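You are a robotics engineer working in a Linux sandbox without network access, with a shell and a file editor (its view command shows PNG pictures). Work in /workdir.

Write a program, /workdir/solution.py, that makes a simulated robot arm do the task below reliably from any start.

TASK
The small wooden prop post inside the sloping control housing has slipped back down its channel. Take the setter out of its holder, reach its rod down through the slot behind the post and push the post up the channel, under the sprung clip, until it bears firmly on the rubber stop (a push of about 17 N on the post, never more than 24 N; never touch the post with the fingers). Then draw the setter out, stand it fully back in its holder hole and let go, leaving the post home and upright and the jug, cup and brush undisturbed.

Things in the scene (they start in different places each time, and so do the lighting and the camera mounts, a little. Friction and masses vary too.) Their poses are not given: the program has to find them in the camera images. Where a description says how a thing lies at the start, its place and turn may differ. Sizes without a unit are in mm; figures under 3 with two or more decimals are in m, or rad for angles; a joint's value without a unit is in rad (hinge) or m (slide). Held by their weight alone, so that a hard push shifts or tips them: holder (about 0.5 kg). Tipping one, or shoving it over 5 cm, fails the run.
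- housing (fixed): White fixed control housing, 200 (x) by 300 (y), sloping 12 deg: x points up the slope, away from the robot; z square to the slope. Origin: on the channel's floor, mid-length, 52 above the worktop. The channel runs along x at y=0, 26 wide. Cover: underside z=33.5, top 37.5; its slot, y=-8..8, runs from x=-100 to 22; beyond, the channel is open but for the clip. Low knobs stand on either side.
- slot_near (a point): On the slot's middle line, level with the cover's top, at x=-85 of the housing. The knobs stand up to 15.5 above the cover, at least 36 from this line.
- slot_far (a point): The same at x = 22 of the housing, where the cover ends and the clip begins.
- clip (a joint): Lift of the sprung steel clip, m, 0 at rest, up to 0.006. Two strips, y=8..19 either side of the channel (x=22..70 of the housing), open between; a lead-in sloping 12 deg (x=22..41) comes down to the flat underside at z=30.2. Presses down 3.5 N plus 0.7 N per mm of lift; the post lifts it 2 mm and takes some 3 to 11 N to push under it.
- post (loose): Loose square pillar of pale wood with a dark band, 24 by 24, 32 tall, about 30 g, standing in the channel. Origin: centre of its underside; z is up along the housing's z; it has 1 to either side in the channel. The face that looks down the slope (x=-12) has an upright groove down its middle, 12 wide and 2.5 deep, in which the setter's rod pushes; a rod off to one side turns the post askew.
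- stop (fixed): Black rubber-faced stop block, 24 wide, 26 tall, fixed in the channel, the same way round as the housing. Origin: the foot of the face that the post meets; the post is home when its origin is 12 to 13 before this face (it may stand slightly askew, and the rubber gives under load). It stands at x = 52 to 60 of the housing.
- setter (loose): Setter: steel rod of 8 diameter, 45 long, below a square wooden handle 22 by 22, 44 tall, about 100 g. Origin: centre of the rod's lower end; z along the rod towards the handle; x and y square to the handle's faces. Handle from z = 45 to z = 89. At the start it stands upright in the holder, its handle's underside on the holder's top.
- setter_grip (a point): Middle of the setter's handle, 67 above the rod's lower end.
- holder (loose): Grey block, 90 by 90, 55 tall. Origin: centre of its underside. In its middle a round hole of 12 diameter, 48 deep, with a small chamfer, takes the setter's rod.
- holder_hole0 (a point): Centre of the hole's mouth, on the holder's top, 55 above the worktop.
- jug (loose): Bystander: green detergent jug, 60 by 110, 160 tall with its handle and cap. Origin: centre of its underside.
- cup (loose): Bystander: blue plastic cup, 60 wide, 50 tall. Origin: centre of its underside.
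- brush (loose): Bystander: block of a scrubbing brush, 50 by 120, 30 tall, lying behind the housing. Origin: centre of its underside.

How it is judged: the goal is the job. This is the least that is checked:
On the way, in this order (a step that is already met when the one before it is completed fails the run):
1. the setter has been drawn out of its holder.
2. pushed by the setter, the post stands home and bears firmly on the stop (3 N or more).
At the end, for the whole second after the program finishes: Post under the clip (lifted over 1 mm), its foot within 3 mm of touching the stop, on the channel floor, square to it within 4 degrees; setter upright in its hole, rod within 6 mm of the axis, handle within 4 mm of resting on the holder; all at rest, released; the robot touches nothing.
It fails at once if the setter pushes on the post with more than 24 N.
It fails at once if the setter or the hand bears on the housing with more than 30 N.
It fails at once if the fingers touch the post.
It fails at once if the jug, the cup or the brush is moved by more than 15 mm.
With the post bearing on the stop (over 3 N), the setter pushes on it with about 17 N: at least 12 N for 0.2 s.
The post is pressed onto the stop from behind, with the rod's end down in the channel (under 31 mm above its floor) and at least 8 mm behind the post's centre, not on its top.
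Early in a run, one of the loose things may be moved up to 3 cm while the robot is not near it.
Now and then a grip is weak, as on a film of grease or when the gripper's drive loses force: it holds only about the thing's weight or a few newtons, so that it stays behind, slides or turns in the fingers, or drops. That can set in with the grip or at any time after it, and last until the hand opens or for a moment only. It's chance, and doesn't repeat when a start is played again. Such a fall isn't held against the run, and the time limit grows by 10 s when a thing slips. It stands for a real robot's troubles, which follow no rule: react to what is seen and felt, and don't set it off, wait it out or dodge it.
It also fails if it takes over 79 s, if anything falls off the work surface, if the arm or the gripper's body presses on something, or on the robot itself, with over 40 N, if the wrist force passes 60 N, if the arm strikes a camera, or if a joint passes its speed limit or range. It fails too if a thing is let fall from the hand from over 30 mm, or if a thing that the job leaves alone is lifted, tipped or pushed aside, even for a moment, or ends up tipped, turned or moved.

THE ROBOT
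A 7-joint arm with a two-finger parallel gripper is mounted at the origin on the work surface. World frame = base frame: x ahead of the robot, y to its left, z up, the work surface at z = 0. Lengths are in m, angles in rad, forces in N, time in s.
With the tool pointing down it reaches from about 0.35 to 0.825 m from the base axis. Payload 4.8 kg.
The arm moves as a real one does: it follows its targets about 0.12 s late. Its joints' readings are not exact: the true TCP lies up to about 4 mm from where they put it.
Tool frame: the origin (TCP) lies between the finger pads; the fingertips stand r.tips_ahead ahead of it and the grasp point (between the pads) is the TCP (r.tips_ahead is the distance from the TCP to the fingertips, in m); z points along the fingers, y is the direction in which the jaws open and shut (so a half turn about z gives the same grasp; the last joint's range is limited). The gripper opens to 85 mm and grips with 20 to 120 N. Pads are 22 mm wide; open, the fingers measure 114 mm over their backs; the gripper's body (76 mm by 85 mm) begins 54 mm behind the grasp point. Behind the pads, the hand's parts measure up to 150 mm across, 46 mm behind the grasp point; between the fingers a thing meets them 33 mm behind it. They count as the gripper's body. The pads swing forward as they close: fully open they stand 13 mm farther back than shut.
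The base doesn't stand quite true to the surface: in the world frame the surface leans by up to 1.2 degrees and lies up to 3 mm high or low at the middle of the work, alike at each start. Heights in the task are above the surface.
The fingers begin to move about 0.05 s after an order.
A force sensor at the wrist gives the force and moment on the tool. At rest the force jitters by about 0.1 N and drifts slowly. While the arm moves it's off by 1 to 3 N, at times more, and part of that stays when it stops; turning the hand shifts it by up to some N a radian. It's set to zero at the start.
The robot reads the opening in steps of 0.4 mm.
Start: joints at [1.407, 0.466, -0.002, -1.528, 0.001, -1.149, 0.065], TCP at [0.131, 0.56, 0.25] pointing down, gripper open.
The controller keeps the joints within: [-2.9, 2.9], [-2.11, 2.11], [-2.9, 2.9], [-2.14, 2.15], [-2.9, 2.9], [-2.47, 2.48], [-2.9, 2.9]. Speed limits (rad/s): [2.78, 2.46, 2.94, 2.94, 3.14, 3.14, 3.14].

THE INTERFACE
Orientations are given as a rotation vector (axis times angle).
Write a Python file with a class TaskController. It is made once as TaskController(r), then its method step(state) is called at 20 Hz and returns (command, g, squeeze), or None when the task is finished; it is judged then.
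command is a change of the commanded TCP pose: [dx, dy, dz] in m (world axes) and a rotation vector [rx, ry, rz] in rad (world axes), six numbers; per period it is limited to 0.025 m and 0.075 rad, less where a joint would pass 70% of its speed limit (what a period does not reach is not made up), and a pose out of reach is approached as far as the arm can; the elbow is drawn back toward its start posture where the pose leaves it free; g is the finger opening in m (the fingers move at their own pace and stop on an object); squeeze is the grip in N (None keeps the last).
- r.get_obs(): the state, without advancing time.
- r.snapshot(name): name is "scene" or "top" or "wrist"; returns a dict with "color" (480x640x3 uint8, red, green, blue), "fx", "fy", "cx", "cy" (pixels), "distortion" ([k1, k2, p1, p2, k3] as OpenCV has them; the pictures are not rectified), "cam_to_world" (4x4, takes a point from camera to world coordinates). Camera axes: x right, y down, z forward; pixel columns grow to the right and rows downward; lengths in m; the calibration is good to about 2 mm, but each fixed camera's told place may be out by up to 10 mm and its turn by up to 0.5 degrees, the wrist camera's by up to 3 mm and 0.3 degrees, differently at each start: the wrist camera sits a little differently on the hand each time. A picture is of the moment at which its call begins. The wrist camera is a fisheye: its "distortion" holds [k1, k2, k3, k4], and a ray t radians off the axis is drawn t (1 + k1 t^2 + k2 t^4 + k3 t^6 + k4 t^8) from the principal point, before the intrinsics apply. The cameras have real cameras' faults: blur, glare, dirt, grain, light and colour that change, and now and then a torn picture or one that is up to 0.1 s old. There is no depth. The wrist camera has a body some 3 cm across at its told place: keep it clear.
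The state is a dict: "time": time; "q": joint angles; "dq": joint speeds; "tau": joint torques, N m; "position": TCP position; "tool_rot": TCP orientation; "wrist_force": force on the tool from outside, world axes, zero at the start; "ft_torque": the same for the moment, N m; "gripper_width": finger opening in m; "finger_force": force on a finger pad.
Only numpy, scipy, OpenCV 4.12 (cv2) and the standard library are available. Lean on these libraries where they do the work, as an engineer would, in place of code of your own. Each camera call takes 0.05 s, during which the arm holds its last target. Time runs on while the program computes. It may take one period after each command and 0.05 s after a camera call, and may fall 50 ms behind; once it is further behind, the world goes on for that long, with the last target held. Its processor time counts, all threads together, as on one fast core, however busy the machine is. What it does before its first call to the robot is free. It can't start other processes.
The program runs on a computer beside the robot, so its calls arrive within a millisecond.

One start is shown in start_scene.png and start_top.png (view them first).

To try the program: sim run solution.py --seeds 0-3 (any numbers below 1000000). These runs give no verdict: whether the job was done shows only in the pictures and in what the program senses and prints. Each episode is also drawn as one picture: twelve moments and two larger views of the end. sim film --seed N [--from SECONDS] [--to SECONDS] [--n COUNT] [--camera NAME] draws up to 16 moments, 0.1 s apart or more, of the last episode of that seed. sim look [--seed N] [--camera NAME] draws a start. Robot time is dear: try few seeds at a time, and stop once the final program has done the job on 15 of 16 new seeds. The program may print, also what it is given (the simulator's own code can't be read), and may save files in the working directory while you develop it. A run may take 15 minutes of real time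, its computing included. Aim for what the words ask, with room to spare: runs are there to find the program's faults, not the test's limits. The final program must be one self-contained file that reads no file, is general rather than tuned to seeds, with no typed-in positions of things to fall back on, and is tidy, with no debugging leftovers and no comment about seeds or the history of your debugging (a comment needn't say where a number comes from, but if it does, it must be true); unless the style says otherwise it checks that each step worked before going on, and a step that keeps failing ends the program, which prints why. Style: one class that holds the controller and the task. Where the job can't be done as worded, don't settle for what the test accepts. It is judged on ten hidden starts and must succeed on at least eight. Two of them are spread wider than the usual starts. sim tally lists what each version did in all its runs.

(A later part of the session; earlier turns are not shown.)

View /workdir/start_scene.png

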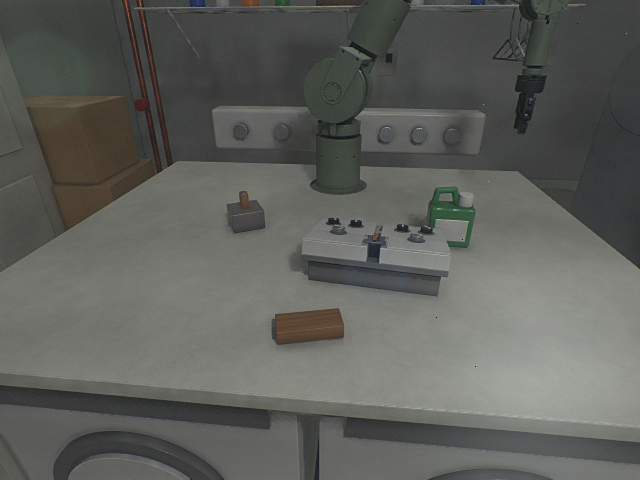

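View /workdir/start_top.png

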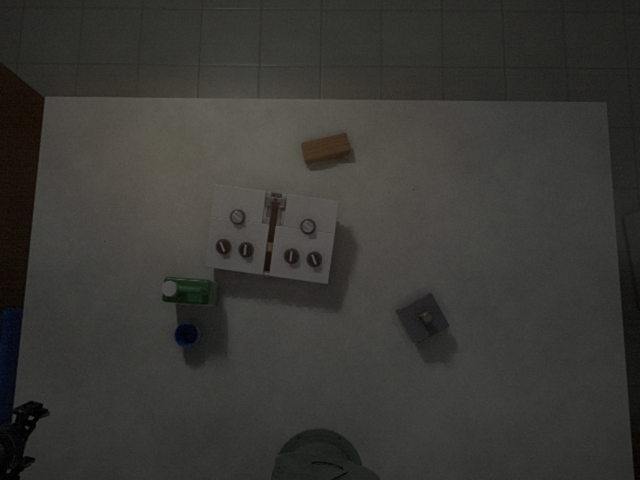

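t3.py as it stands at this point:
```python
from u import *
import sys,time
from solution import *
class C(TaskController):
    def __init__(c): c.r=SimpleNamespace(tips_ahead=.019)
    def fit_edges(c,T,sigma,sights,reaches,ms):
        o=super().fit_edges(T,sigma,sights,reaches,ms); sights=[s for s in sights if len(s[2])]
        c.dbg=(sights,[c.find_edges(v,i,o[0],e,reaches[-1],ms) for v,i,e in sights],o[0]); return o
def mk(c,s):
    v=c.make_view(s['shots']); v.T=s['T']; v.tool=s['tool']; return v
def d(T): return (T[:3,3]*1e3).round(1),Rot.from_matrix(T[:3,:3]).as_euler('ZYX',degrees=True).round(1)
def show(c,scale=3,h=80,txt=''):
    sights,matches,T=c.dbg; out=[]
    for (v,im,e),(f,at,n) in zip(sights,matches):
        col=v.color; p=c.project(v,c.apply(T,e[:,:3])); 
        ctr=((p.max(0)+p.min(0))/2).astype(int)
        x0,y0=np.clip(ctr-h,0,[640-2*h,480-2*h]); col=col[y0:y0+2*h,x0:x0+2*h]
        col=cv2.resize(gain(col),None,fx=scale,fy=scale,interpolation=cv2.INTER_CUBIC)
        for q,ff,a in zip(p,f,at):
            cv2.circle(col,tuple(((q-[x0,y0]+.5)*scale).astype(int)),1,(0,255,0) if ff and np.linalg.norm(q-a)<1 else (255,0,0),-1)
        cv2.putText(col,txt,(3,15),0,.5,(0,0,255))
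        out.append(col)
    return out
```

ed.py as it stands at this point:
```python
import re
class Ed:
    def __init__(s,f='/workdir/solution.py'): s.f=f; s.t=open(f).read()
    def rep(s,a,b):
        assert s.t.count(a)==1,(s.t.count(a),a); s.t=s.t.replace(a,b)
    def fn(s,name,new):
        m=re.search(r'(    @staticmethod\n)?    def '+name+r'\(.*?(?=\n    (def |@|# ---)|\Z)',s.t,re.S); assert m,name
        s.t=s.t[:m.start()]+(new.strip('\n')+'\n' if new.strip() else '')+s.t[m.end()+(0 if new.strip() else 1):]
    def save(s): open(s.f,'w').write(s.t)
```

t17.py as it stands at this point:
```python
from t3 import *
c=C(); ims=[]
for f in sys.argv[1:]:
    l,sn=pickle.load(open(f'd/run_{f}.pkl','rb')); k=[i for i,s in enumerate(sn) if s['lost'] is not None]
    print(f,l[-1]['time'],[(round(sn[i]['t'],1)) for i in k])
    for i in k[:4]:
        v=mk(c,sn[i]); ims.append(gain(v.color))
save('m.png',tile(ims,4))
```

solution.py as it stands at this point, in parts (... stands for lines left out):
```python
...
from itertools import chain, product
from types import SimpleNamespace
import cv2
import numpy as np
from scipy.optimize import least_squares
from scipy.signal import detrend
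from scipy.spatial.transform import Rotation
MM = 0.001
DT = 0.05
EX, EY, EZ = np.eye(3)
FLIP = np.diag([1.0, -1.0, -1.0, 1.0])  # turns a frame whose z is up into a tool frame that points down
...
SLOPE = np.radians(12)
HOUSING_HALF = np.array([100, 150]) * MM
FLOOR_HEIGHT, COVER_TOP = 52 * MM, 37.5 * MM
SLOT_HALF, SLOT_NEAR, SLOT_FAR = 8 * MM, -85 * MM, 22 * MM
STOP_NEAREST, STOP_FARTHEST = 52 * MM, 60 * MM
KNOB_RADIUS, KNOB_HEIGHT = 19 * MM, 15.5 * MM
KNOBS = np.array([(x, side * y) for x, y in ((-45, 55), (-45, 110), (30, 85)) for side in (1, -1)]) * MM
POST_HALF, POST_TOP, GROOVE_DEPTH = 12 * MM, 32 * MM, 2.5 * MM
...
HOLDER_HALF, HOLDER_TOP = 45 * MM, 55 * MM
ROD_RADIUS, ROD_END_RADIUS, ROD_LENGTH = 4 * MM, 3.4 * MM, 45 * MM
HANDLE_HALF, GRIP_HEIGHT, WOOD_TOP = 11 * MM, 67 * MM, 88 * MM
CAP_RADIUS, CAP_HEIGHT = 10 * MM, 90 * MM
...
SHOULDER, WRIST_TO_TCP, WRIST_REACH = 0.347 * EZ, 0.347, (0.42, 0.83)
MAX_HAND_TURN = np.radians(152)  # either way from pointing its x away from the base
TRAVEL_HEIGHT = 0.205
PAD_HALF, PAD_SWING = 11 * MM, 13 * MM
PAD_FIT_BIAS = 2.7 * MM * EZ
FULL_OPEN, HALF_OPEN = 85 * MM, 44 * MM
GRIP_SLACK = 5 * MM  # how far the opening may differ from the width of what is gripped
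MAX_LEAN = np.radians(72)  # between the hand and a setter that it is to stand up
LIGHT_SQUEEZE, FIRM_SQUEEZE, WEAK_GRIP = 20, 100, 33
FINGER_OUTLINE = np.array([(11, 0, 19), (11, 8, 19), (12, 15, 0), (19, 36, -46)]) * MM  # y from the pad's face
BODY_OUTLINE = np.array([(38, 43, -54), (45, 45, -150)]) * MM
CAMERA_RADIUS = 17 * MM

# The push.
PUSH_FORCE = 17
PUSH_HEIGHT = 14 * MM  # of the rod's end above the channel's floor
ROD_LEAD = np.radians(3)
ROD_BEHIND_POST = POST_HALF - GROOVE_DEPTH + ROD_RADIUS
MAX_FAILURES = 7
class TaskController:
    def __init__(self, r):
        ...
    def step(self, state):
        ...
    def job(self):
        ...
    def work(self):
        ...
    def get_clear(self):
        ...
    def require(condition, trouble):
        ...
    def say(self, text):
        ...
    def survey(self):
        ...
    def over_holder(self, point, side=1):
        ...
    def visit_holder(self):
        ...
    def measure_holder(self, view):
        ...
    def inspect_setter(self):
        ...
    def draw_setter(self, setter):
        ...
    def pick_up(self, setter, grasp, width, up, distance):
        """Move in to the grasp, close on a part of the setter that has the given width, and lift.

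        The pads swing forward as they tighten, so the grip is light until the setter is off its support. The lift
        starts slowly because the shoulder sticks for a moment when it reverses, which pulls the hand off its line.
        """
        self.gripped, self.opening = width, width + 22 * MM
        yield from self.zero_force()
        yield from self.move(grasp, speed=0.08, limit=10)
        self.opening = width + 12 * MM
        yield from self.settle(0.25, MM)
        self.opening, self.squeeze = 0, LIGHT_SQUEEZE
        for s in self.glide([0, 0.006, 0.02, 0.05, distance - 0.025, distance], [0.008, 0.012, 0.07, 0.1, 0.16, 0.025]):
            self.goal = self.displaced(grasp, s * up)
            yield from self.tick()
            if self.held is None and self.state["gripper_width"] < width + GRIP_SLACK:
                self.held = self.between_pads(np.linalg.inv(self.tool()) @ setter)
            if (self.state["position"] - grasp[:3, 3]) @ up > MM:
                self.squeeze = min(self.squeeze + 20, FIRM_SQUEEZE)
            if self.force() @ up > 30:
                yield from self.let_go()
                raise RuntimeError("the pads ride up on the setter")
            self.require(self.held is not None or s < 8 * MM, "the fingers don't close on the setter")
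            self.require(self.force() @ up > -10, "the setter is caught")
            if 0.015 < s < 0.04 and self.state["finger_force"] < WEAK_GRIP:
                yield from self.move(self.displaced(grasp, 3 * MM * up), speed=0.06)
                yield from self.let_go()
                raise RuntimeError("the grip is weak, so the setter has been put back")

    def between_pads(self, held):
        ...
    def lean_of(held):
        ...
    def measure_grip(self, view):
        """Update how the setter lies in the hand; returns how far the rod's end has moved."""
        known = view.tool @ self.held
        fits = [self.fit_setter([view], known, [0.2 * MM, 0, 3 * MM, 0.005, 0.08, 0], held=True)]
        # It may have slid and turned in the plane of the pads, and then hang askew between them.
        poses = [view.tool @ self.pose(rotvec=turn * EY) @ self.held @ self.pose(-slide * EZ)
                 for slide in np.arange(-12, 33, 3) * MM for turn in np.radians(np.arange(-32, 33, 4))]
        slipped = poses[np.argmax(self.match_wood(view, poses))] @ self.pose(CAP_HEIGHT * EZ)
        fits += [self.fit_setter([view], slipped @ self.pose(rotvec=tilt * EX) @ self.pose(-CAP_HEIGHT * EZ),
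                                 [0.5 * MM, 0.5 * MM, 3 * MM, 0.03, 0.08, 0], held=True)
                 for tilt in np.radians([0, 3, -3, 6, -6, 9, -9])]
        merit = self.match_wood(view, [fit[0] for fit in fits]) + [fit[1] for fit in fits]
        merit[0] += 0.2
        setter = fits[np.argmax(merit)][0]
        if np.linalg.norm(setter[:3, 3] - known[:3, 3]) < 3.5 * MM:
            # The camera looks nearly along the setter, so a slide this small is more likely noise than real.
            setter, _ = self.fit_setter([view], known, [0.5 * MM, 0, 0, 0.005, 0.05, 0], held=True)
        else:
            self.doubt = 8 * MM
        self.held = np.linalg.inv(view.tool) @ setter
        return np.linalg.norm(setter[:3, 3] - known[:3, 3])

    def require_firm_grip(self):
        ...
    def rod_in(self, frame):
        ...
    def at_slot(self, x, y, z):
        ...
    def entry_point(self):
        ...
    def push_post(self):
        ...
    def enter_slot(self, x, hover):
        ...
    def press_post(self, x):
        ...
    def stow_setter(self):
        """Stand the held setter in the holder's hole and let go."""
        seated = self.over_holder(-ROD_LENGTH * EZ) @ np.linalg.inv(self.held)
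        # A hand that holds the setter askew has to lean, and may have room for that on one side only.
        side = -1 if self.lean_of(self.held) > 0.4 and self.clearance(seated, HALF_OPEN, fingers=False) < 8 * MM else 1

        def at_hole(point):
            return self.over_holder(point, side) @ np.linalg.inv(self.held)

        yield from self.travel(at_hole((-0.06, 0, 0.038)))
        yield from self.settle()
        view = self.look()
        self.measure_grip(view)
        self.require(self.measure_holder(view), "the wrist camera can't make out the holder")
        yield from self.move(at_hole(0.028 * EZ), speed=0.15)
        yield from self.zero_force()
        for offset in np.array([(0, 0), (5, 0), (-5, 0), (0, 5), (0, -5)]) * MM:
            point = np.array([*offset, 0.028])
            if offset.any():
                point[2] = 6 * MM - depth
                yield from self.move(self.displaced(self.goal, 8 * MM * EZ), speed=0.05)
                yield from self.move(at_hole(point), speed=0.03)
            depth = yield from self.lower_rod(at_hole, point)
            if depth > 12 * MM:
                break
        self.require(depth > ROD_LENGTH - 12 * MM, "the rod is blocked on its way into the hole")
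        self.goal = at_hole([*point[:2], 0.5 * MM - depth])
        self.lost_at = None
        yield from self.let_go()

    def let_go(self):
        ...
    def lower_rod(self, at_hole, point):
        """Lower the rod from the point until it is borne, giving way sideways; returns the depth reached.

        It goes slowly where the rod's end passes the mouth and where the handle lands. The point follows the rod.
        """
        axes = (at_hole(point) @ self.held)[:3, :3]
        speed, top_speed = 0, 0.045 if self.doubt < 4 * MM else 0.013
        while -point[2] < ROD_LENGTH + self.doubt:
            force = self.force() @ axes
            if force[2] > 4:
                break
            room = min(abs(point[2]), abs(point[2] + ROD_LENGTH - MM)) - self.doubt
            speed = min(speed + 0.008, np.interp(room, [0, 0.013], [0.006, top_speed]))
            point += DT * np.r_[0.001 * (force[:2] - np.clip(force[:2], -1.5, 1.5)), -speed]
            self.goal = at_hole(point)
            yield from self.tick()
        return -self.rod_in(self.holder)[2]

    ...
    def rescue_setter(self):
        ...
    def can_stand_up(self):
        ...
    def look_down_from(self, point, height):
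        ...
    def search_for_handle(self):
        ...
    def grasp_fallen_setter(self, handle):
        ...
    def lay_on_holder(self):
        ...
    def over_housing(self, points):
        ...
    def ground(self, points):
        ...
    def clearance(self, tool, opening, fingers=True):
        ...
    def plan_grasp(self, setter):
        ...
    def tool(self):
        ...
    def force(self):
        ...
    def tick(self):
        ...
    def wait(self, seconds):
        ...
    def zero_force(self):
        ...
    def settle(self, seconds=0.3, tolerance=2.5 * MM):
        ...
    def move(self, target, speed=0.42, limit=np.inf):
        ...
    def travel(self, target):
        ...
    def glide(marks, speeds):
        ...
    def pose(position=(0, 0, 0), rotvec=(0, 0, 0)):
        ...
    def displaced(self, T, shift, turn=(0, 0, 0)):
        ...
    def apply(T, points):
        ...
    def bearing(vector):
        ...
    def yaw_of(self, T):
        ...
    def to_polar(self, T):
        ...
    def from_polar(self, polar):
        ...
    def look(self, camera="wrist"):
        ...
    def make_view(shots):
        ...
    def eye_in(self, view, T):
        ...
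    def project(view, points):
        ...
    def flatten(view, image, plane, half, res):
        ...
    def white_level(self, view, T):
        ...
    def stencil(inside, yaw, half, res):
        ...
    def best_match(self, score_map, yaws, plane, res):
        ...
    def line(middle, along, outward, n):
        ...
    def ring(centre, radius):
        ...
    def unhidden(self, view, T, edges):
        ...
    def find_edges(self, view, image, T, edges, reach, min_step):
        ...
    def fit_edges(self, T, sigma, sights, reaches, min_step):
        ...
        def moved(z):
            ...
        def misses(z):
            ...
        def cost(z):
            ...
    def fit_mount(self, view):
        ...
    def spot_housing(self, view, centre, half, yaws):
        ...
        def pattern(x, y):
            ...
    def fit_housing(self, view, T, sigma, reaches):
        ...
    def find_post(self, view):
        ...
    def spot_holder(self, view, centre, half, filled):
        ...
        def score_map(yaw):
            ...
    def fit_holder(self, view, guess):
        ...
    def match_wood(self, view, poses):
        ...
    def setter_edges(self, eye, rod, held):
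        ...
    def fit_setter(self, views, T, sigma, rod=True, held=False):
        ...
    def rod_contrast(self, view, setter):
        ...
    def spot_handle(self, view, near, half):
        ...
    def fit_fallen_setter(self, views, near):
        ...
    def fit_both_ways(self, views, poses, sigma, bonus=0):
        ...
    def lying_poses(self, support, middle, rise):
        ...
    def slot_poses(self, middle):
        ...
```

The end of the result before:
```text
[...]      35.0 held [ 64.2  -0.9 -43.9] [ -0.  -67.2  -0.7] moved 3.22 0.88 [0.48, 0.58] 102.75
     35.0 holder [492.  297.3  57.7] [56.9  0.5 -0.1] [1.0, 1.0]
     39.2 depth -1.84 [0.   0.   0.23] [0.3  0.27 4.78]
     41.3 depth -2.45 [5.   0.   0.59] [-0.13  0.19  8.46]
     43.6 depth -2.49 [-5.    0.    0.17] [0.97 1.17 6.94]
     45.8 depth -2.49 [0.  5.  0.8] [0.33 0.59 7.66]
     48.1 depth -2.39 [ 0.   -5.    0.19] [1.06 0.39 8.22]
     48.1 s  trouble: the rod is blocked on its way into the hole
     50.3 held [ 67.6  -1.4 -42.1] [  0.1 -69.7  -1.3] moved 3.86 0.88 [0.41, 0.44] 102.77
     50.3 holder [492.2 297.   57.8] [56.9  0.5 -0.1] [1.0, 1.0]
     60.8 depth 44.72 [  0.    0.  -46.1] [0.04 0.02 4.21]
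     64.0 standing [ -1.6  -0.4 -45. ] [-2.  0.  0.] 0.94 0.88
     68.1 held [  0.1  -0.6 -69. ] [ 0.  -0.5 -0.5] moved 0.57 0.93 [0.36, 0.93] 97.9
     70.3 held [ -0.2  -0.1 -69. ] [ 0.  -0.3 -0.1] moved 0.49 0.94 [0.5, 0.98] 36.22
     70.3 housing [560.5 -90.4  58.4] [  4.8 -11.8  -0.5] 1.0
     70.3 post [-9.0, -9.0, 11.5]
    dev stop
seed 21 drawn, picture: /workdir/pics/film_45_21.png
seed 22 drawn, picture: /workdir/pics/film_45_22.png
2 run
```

```bash
cd /workdir && cat > t22.py <<'X'
from t3 import *
np.set_printoptions(linewidth=220,precision=1,suppress=True)
c=C(); l,sn=pickle.load(open('d/run_87773051.pkl','rb'))
L=[x for x in l if x['time']>63]
print([(round(x['time'],1),round(x['finger_force']),round(x['gripper_width']*1e3,1)) for x in L[::6]])
held2=[x['held'] for x in l if x['time']>52][0]
for x in l:
    if (36<x['time']<48.2 or 54<x['time']<57) and round(x['time']*20)%6==0:
        T=c.pose(x['position'],x['tool_rot']); c.holder=x['K']; O=np.linalg.inv(c.over_holder((0,0,0)))
        print(round(x['time'],1),(O@T@held2)[:3,3]*1e3,(O@x['goal']@held2)[:3,3]*1e3,O[:3,:3]@(x['wrist_force']-x['tare']))
ims=[]
for t in (35,50.3):
    s=min(sn,key=lambda s:abs(s['t']-t)); v=mk(c,s); c.held=s['held']; c.measure_grip(v); c.fit_setter([v],v.tool@c.held,[MM/20]*3+[.0001]*3,held=True); ims+=show(c,4,100)
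save('m.png',tile(ims,2))
X
python3 t22.py
```

View /workdir/m.png

```text
[(63.0, 0, 43.9), (63.3, 0, 43.9), (63.6, 0, 43.9), (63.9, 0, 43.9), (64.4, 0, 43.9), (64.7, 0, 43.9), (65.0, 0, 43.9), (65.3, 0, 43.9), (65.6, 0, 34.0), (65.9, 23, 21.6), (66.2, 61, 21.2), (66.5, 98, 20.9), (66.8, 98, 20.9), (67.1, 98, 20.9), (67.4, 98, 20.9), (67.7, 98, 20.9), (68.0, 98, 20.9), (68.4, 98, 20.9), (68.7, 36, 21.6), (69.0, 36, 21.6), (69.3, 36, 21.6), (69.6, 36, 21.6), (69.9, 36, 21.6), (70.2, 36, 21.6), (70.8, 36, 21.6), (71.1, 36, 21.6), (71.4, 36, 21.6), (71.7, 36, 21.6), (72.0, 36, 21.6), (72.3, 36, 21.6), (72.6, 36, 21.6), (72.9, 36, 21.6), (73.2, 36, 21.6), (73.5, 36, 21.6), (73.8, 36, 21.6), (74.1, 36, 21.6), (74.4, 36, 21.6), (74.7, 36, 21.6), (75.0, 36, 21.6), (75.3, 36, 21.6), (75.6, 36, 21.6), (75.9, 36, 21.6), (76.2, 36, 21.6), (76.5, 36, 21.6), (76.8, 36, 21.6), (77.1, 36, 21.6), (77.4, 36, 21.6), (77.7, 36, 21.6), (78.0, 36, 21.6), (78.3, 37, 21.6), (78.6, 36, 21.6)]
36.0 [-0.8  0.7 26.2] [ 2.9 -0.5 25.5] [ 0.4 -0.   0.4]
36.3 [ 3.  -0.3 25.3] [ 2.9 -0.5 24.5] [-0.7  0.   0.1]
36.3 [ 3.  -0.4 25.3] [ 2.9 -0.5 23.8] [-0.8  0.1 -0.2]
36.6 [ 3.4 -0.7 24.7] [ 2.9 -0.5 20.6] [-0.6  0.1  0. ]
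36.6 [ 3.4 -0.8 24.4] [ 2.9 -0.5 19.9] [-0.8  0.4  0.2]
36.9 [ 2.8 -1.5 19.9] [ 2.9 -0.5 16.7] [-0.8  0.4 -0.1]
36.9 [ 2.7 -1.5 18.9] [ 2.9 -0.5 16. ] [-0.7  0.1  0.2]
37.2 [ 3.5 -0.2 15.7] [ 2.9 -0.5 12.9] [-0.6  0.4 -0. ]
37.2 [ 3.5 -0.1 15.1] [ 2.9 -0.5 12.3] [-0.8  0.3  0.3]
37.5 [ 3.4 -0.4 12. ] [ 2.9 -0.5  9.6] [-0.8  0.3  0.3]
37.5 [ 3.3 -0.5 11.4] [ 2.9 -0.5  9.2] [-0.7  0.3  0.1]
37.8 [ 3.4 -0.6  8.8] [ 2.9 -0.5  6.9] [-0.9  0.1  0.3]
37.8 [ 3.6 -0.3  8.4] [ 2.9 -0.5  6.5] [-1.   0.2  0.1]
38.1 [ 3.1 -0.1  6.4] [ 2.9 -0.5  4.5] [-0.9  0.   0.3]
38.1 [ 3.  -0.2  5.9] [ 2.9 -0.5  4.2] [-0.7  0.1  0.4]
38.4 [ 2.9 -0.4  4. ] [ 2.9 -0.5  2.6] [-0.7  0.   0.3]
38.4 [ 2.9 -0.5  3.7] [ 2.9 -0.5  2.3] [-0.6 -0.   0.3]
38.7 [ 2.9 -0.7  2.1] [ 2.9 -0.5  0.8] [-0.6  0.1  0.1]
38.7 [ 2.9 -0.7  1.7] [ 2.9 -0.5  0.5] [-0.6 -0.1 -0. ]
39.0 [ 2.6 -0.2  0.5] [ 2.9 -0.5 -1. ] [-0.7  0.3  0.3]
39.0 [2.6 0.1 0.3] [ 2.9 -0.5 -1.3] [-0.7  0.2  0.3]
39.3 [ 2.3  0.1 -1. ] [ 2.9 -0.5 -1.2] [-2.   0.   0.4]
39.3 [ 2.5 -0.  -1.4] [ 2.9 -0.5 -0.2] [-1.3  0.1  0. ]
39.6 [ 2.2  0.1 -1.1] [ 3.  -0.6  5.4] [-1.1 -0.2 -0.2]
39.6 [ 2.3  0.4 -0.4] [ 3.  -0.6  5.8] [-1.7 -0.2 -0.6]
39.9 [4.2 1.  5.5] [ 5.9 -0.5  5.5] [-0.8  0.2  0.2]
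39.9 [4.6 0.6 6. ] [ 6.7 -0.5  5.5] [-0.6  0.2  0.1]
40.2 [ 6.9 -1.4  7.3] [ 7.9 -0.5  4.6] [-0.8 -0.1  0.2]
40.2 [ 7.4 -0.9  7.4] [ 7.9 -0.5  4.3] [-0.7  0.2  0.1]
40.5 [ 7.5 -0.1  5.5] [ 7.9 -0.5  2.6] [-0.6  0.3  0. ]
40.5 [ 7.2 -0.4  4.8] [ 7.9 -0.5  2.3] [-0.9  0.3  0.1]
40.8 [ 6.7 -0.6  3.5] [ 7.9 -0.5  0.8] [-0.5  0.  -0.2]
40.8 [ 6.8 -0.5  3.4] [ 7.9 -0.5  0.5] [-0.5  0.3 -0. ]
41.1 [ 7.3 -0.6  1.5] [ 7.9 -0.5 -1. ] [-0.8  0.1 -0.1]
41.1 [ 7.3 -0.5  1. ] [ 7.9 -0.5 -1.3] [-0.7  0.1  0.2]
41.4 [ 7.2 -0.4 -0.2] [ 7.9 -0.5  0.1] [-0.2 -0.9 15.3]
41.4 [ 7.2 -0.4 -0.2] [ 7.9 -0.5  1.5] [-0.2 -0.9 15.2]
41.7 [ 7.  -0.1  0.2] [ 8.  -0.6  6.1] [-1.   0.2  0.3]
41.7 [7.3 0.  0.8] [ 7.7 -0.6  6.1] [-0.4  0.1 -0.1]
42.0 [10.1  2.   5.2] [ 3.  -0.5  6.1] [-0.7  0.4  0. ]
42.0 [10.3  2.2  5.8] [ 1.5 -0.5  6. ] [-0.3  0.1 -0. ]
42.3 [ 2.4 -1.   7. ] [-2.1 -0.5  6. ] [-0.5  0.2 -0.3]
42.3 [ 0.8 -1.1  6.9] [-2.1 -0.5  5.6] [-0.5  0.1  0.3]
42.6 [-1.9 -0.1  6.4] [-2.1 -0.5  3.8] [-0.6  0.2 -0.1]
42.6 [-1.9  0.1  6.3] [-2.1 -0.5  3.4] [-0.6  0.2 -0.2]
42.9 [-2.1  0.7  5.9] [-2.1 -0.5  1.9] [-0.7  0.3  0.1]
42.9 [-2.2  0.8  5.6] [-2.1 -0.5  1.6] [-0.6  0.2  0.2]
43.2 [-3.6 -0.1  2.6] [-2.1 -0.5  0.1] [-0.7  0.5 -0.1]
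43.2 [-3.9 -0.2  2.1] [-2.1 -0.5 -0.2] [-0.6  0.3 -0.1]
43.5 [-4.2 -0.3  0.8] [-2.1 -0.5 -1.7] [-0.5  0.5 -0.1]
43.5 [-3.9 -0.3  0.5] [-2.1 -0.5 -2. ] [-0.7  0.3  0.1]
43.8 [-4.1 -0.7 -0.3] [-2.1 -0.5  1. ] [ 0.2  2.2 11.6]
43.8 [-4.1 -0.6 -0.3] [-2.  -0.5  2.4] [ 0.2  2.  11.8]
44.1 [-3.7 -0.5  0.4] [-1.9 -0.4  5.7] [-0.9  0.2  0.2]
44.1 [-3.4 -0.3  0.9] [-1.5 -0.1  5.7] [-0.7  0.5 -0.2]
44.4 [-2.6 -1.1  5.1] [1.9 3.5 6. ] [-0.9 -0.2 -0.3]
44.4 [-1.8 -0.1  5.8] [2.4 4.  6. ] [-0.9 -0.  -0.2]
44.7 [4.2 5.6 8. ] [2.9 4.5 4.9] [-0.5  0.1 -0. ]
44.7 [3.9 5.6 7.7] [2.9 4.5 4.5] [-0.5  0.1  0.1]
45.0 [1.8 4.1 4.6] [2.9 4.5 2.8] [-0.8  0.2  0.3]
45.0 [1.6 3.8 4.1] [2.9 4.5 2.5] [-1.  -0.1  0.1]
45.3 [1.4 3.6 3.2] [2.9 4.5 1. ] [-1.   0.3  0.2]
45.3 [1.6 3.9 3.1] [2.9 4.5 0.7] [-1.   0.4  0.5]
45.6 [2.7 4.4 1.3] [ 2.9  4.5 -0.8] [-0.7  0.1  0. ]
45.6 [2.7 4.4 0.9] [ 2.9  4.5 -1.1] [-0.8 -0.  -0.1]
45.9 [ 2.3  4.4 -0.1] [2.9 4.5 0.3] [1.  0.3 9.9]
45.9 [ 2.2  4.5 -0.1] [2.9 4.5 1.7] [ 0.8 -0.1  8.2]
46.2 [2.4 4.6 0.4] [3.  4.4 6.3] [-1.1  0.1  0. ]
46.2 [2.9 4.8 1. ] [3.  4.2 6.3] [-1.   0.5  0. ]
46.5 [6.1 7.  5.8] [ 3.  -0.5  6.2] [-0.9  0.3  0.1]
46.5 [6.2 6.5 6.3] [ 2.9 -2.   6.1] [-0.4  0.5  0.3]
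46.8 [ 1.6 -3.   7.5] [ 2.9 -5.5  6. ] [-1.1  0.3  0.4]
46.8 [ 1.8 -4.3  7.4] [ 2.9 -5.5  5.6] [-0.8  0.   0. ]
47.1 [ 2.9 -5.4  7.1] [ 2.9 -5.5  3.8] [-0.6  0.3  0.3]
47.1 [ 3.  -5.4  7. ] [ 2.9 -5.5  3.5] [-0.6  0.1  0.2]
47.4 [ 3.6 -5.1  6.1] [ 2.9 -5.5  1.9] [-0.7  0.6  0.3]
47.4 [ 3.5 -5.1  5.5] [ 2.9 -5.5  1.6] [-0.9  0.2  0.3]
47.7 [ 2.5 -5.8  2. ] [ 2.9 -5.5  0.1] [-0.6  0.2  0.1]
47.7 [ 2.4 -5.8  1.7] [ 2.9 -5.5 -0.2] [-0.8  0.2  0.2]
48.0 [ 2.5 -5.7  0.5] [ 2.9 -5.5 -1.7] [-0.8  0.1 -0.3]
48.0 [ 2.4 -5.6  0.3] [ 2.9 -5.5 -2. ] [-0.7  0.4  0.2]
54.0 [-0.2  0.3  5.6] [-0.   0.   3.9] [-0.8  0.   0.5]
54.3 [-0.3  0.   3.7] [0.  0.  2.1] [-0.8  0.1  0.4]
54.6 [-0.3  0.   1.9] [-0.   0.   0.3] [-0.8  0.4  0.3]
54.9 [-0.   0.5  0.2] [ 0.   0.  -1.5] [-0.5 -0.   0.2]
55.2 [-0.2  0.2 -1.6] [-0.   0.  -3.3] [-0.8  0.4  0.5]
55.5 [-0.4 -0.1 -3.5] [-0.   0.  -5.1] [-0.9  0.1  0.8]
55.8 [ 0.1  0.6 -5.2] [ 0.   0.  -6.9] [-0.8  0.4  0.4]
56.1 [-0.2  0.3 -7. ] [ 0.   0.  -8.7] [-0.7  0.4  0.3]
56.4 [-0.4 -0.1 -9. ] [ -0.    0.  -10.7] [-0.8  0.2  0.3]
56.7 [ -0.    0.5 -11.1] [  0.    0.  -13.1] [-0.7  0.   0. ]
```

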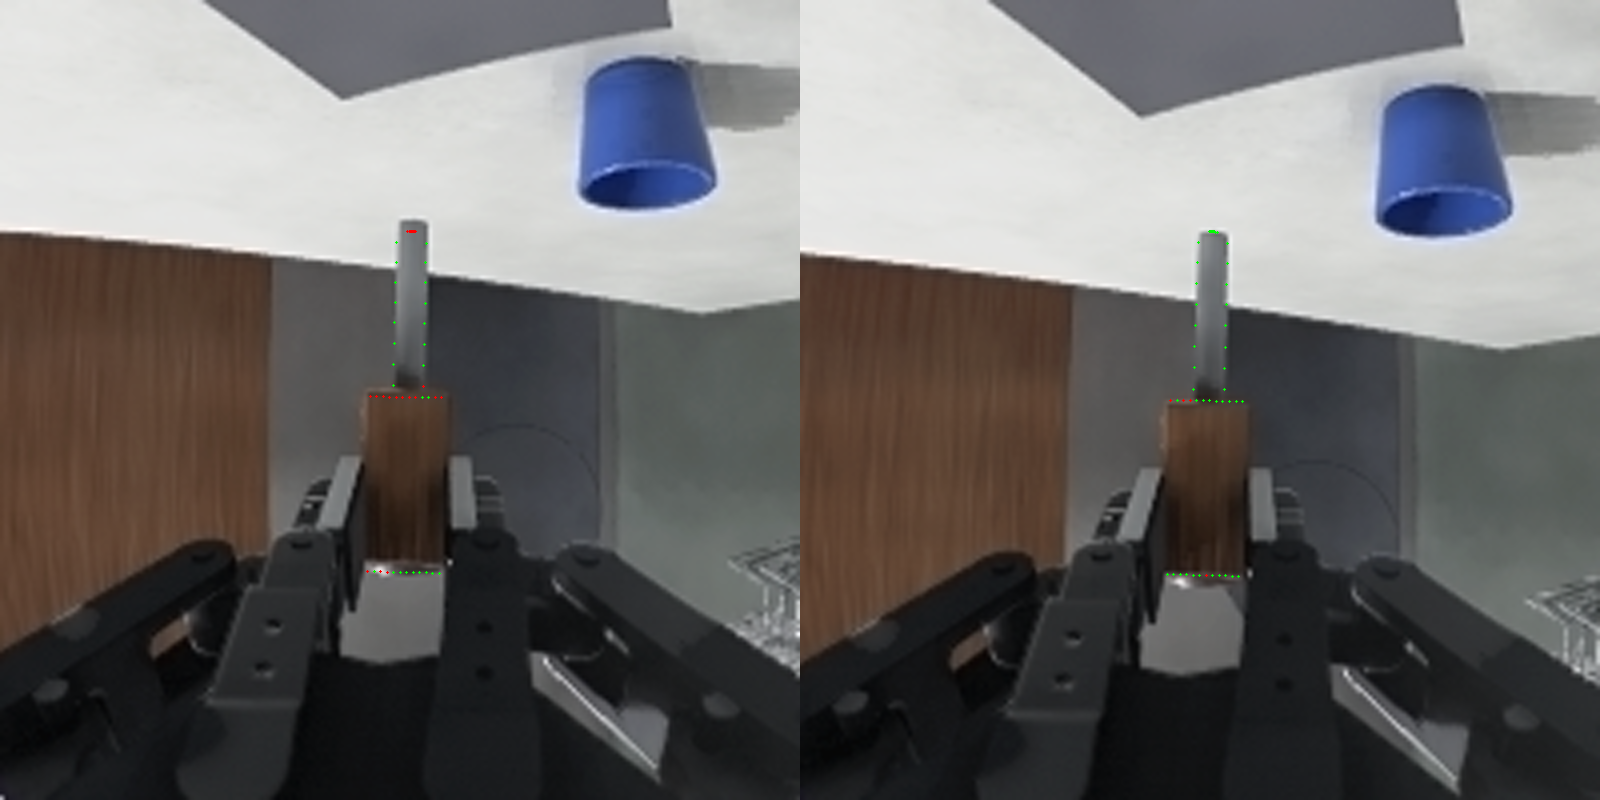

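```bash
cd /workdir && cat > t23.py <<'X'
from t3 import *
for f in sorted(glob.glob('d/run_*')):
    try: l,sn=pickle.load(open(f,'rb'))
    except Exception as e: continue
    if not l or 'held' not in l[0]: continue
    out=[];run=[]
    for x in l+[dict(held=None)]:
        if x['held'] is not None: run.append(x['finger_force'])
        elif run:
            r=np.array(run[20:]); run=[]
            if len(r): out.append((round(r.min()),round(np.median(r)),round(r.max())))
    print(f[6:14],out)
X
python3 t23.py
```

```text
55719683 [(98, 98, 98), (98, 98, 98), (98, 98, 98), (98, 98, 98), (98, 98, 98)]
57563961 [(98, 98, 99)]
58535085 [(98, 98, 99)]
58535099 [(97, 98, 99), (98, 98, 98), (98, 98, 98)]
58535114 [(98, 98, 98), (98, 98, 98), (98, 98, 98)]
58535117 [(98, 98, 99)]
61617033 [(23, 23, 23)]
61617576 [(97, 98, 99)]
61618224 [(96, 96, 97)]
61618233 [(98, 98, 99)]
61962125 [(95, 96, 96)]
62351196 [(98, 98, 99)]
68890742 [(98, 98, 99)]
70365058 [(0, 98, 98)]
70365162 [(0, 98, 98)]
72012038 []
74877071 [(0, 98, 98), (99, 99, 99), (41, 41, 41), (98, 98, 99)]
74877888 [(0, 98, 98), (102, 102, 102), (99, 99, 99), (20, 20, 20), (20, 20, 20), (98, 98, 98)]
74878580 [(0, 98, 98)]
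77613992 [(97, 98, 98), (95, 95, 95)]
77613993 [(19, 19, 19), (98, 98, 98), (94, 95, 109), (95, 95, 107)]
77614005 [(97, 97, 98), (95, 96, 99), (14, 14, 14), (96, 96, 97)]
80621698 [(97, 97, 97), (95, 95, 95), (98, 98, 99)]
81649249 [(0, 98, 98), (96, 96, 96), (98, 99, 99), (98, 98, 99)]
81649288 [(0, 98, 98)]
84082912 [(0, 97, 97)]
87773051 [(98, 99, 99), (103, 103, 103), (103, 103, 103), (36, 36, 98)]
87775470 [(98, 99, 99), (103, 103, 103), (101, 101, 101), (97, 97, 98)]
```

```bash
cd /workdir && cat > e6.py <<'X'
from ed import Ed
e=Ed()
e.rep("WEAK_GRIP = 20, 100, 33","WEAK_GRIP = 20, 100, 70")
e.rep("""            if (self.state["position"] - grasp[:3, 3]) @ up > MM:""","""            if (self.state["position"] - grasp[:3, 3]) @ up > MM or s > 6 * MM:""")
e.rep("0.045 if self.doubt < 4 * MM else 0.013","0.045 if self.doubt < 6 * MM else 0.013")
e.rep("[(0, 0), (5, 0), (-5, 0), (0, 5), (0, -5)]","[(0, 0), (-4, 0), (4, 0), (0, 4), (0, -4)]")
e.rep("""        if np.linalg.norm(setter[:3, 3] - known[:3, 3]) < 3.5 * MM:
            # The camera looks nearly along the setter, so a slide this small is more likely noise than real.
            setter, _ = self.fit_setter([view], known, [0.5 * MM, 0, 0, 0.005, 0.05, 0], held=True)
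        else:
            self.doubt = 8 * MM
""","""        if self.lean_of(self.held) < 0.4:  # the camera looks nearly along the setter, and so judges a slide poorly
            if np.linalg.norm(setter[:3, 3] - known[:3, 3]) < 3.5 * MM:
                setter, _ = self.fit_setter([view], known, [0.5 * MM, 0, 0, 0.005, 0.05, 0], held=True)
            else:
                self.doubt = 8 * MM
""")
e.save()
X
python3 e6.py; python3 t22.py | head -0; cat > t24.py <<'X'
from t3 import *
c=C()
for f in ('87773051','87775470','74877071','74877888','81649249'):
    l,sn=pickle.load(open(f'd/run_{f}.pkl','rb'))
    for s in sn:
        if s['held'] is None or c.lean_of(s['held'])<.4: continue
        v=mk(c,s); c.held=s['held']; m=c.measure_grip(v)
        old=[x['held'] for x in l if x['time']>s['t']+.6][0]
        print(f,round(s['t'],1),'prior',*d(FLIP@s['held']),'old',*d(FLIP@old),'new',*d(FLIP@c.held))
X
python3 t24.py
```

```text
87773051 35.0 prior [ 65.3   0.  -41. ] [  0. -70.   0.] old [ 64.2  -0.9 -43.9] [ -0.  -67.2  -0.7] new [ 67.5  -0.9 -42.5] [ -0.  -69.5  -0.7]
87773051 50.3 prior [ 64.2  -0.9 -43.9] [ -0.  -67.2  -0.7] old [ 67.6  -1.4 -42.1] [  0.1 -69.7  -1.3] new [ 67.6  -1.4 -42.1] [  0.1 -69.7  -1.3]
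87775470 47.8 prior [ 36.4   0.  -67. ] [  0.  -39.8   0. ] old [ 36.8  -0.3 -66.6] [  0.  -40.4  -0.2] new [ 36.8  -0.3 -66.7] [  0.  -40.3  -0.2]
74877071 46.0 prior [ 36.    0.  -66.8] [  0.  -39.8   0. ] old [ 32.9  -0.  -69.3] [ -0.  -36.5  -0. ] new [ 33.8  -0.1 -64.9] [ -0.  -39.4  -0.1]
74877888 46.4 prior [ 35.8   0.  -66.6] [  0.  -39.7   0. ] old [ 35.4  -0.  -67. ] [  0.  -40.7   0. ] new [ 35.4   0.3 -65.2] [ -0.  -40.3   0.3]
81649249 44.9 prior [ 36.3   0.  -67.7] [  0.  -39.9   0. ] old [ 36.8  -0.5 -67.3] [  0.  -40.5  -0.5] new [ 36.8  -0.5 -67.3] [  0.  -40.4  -0.5]
```

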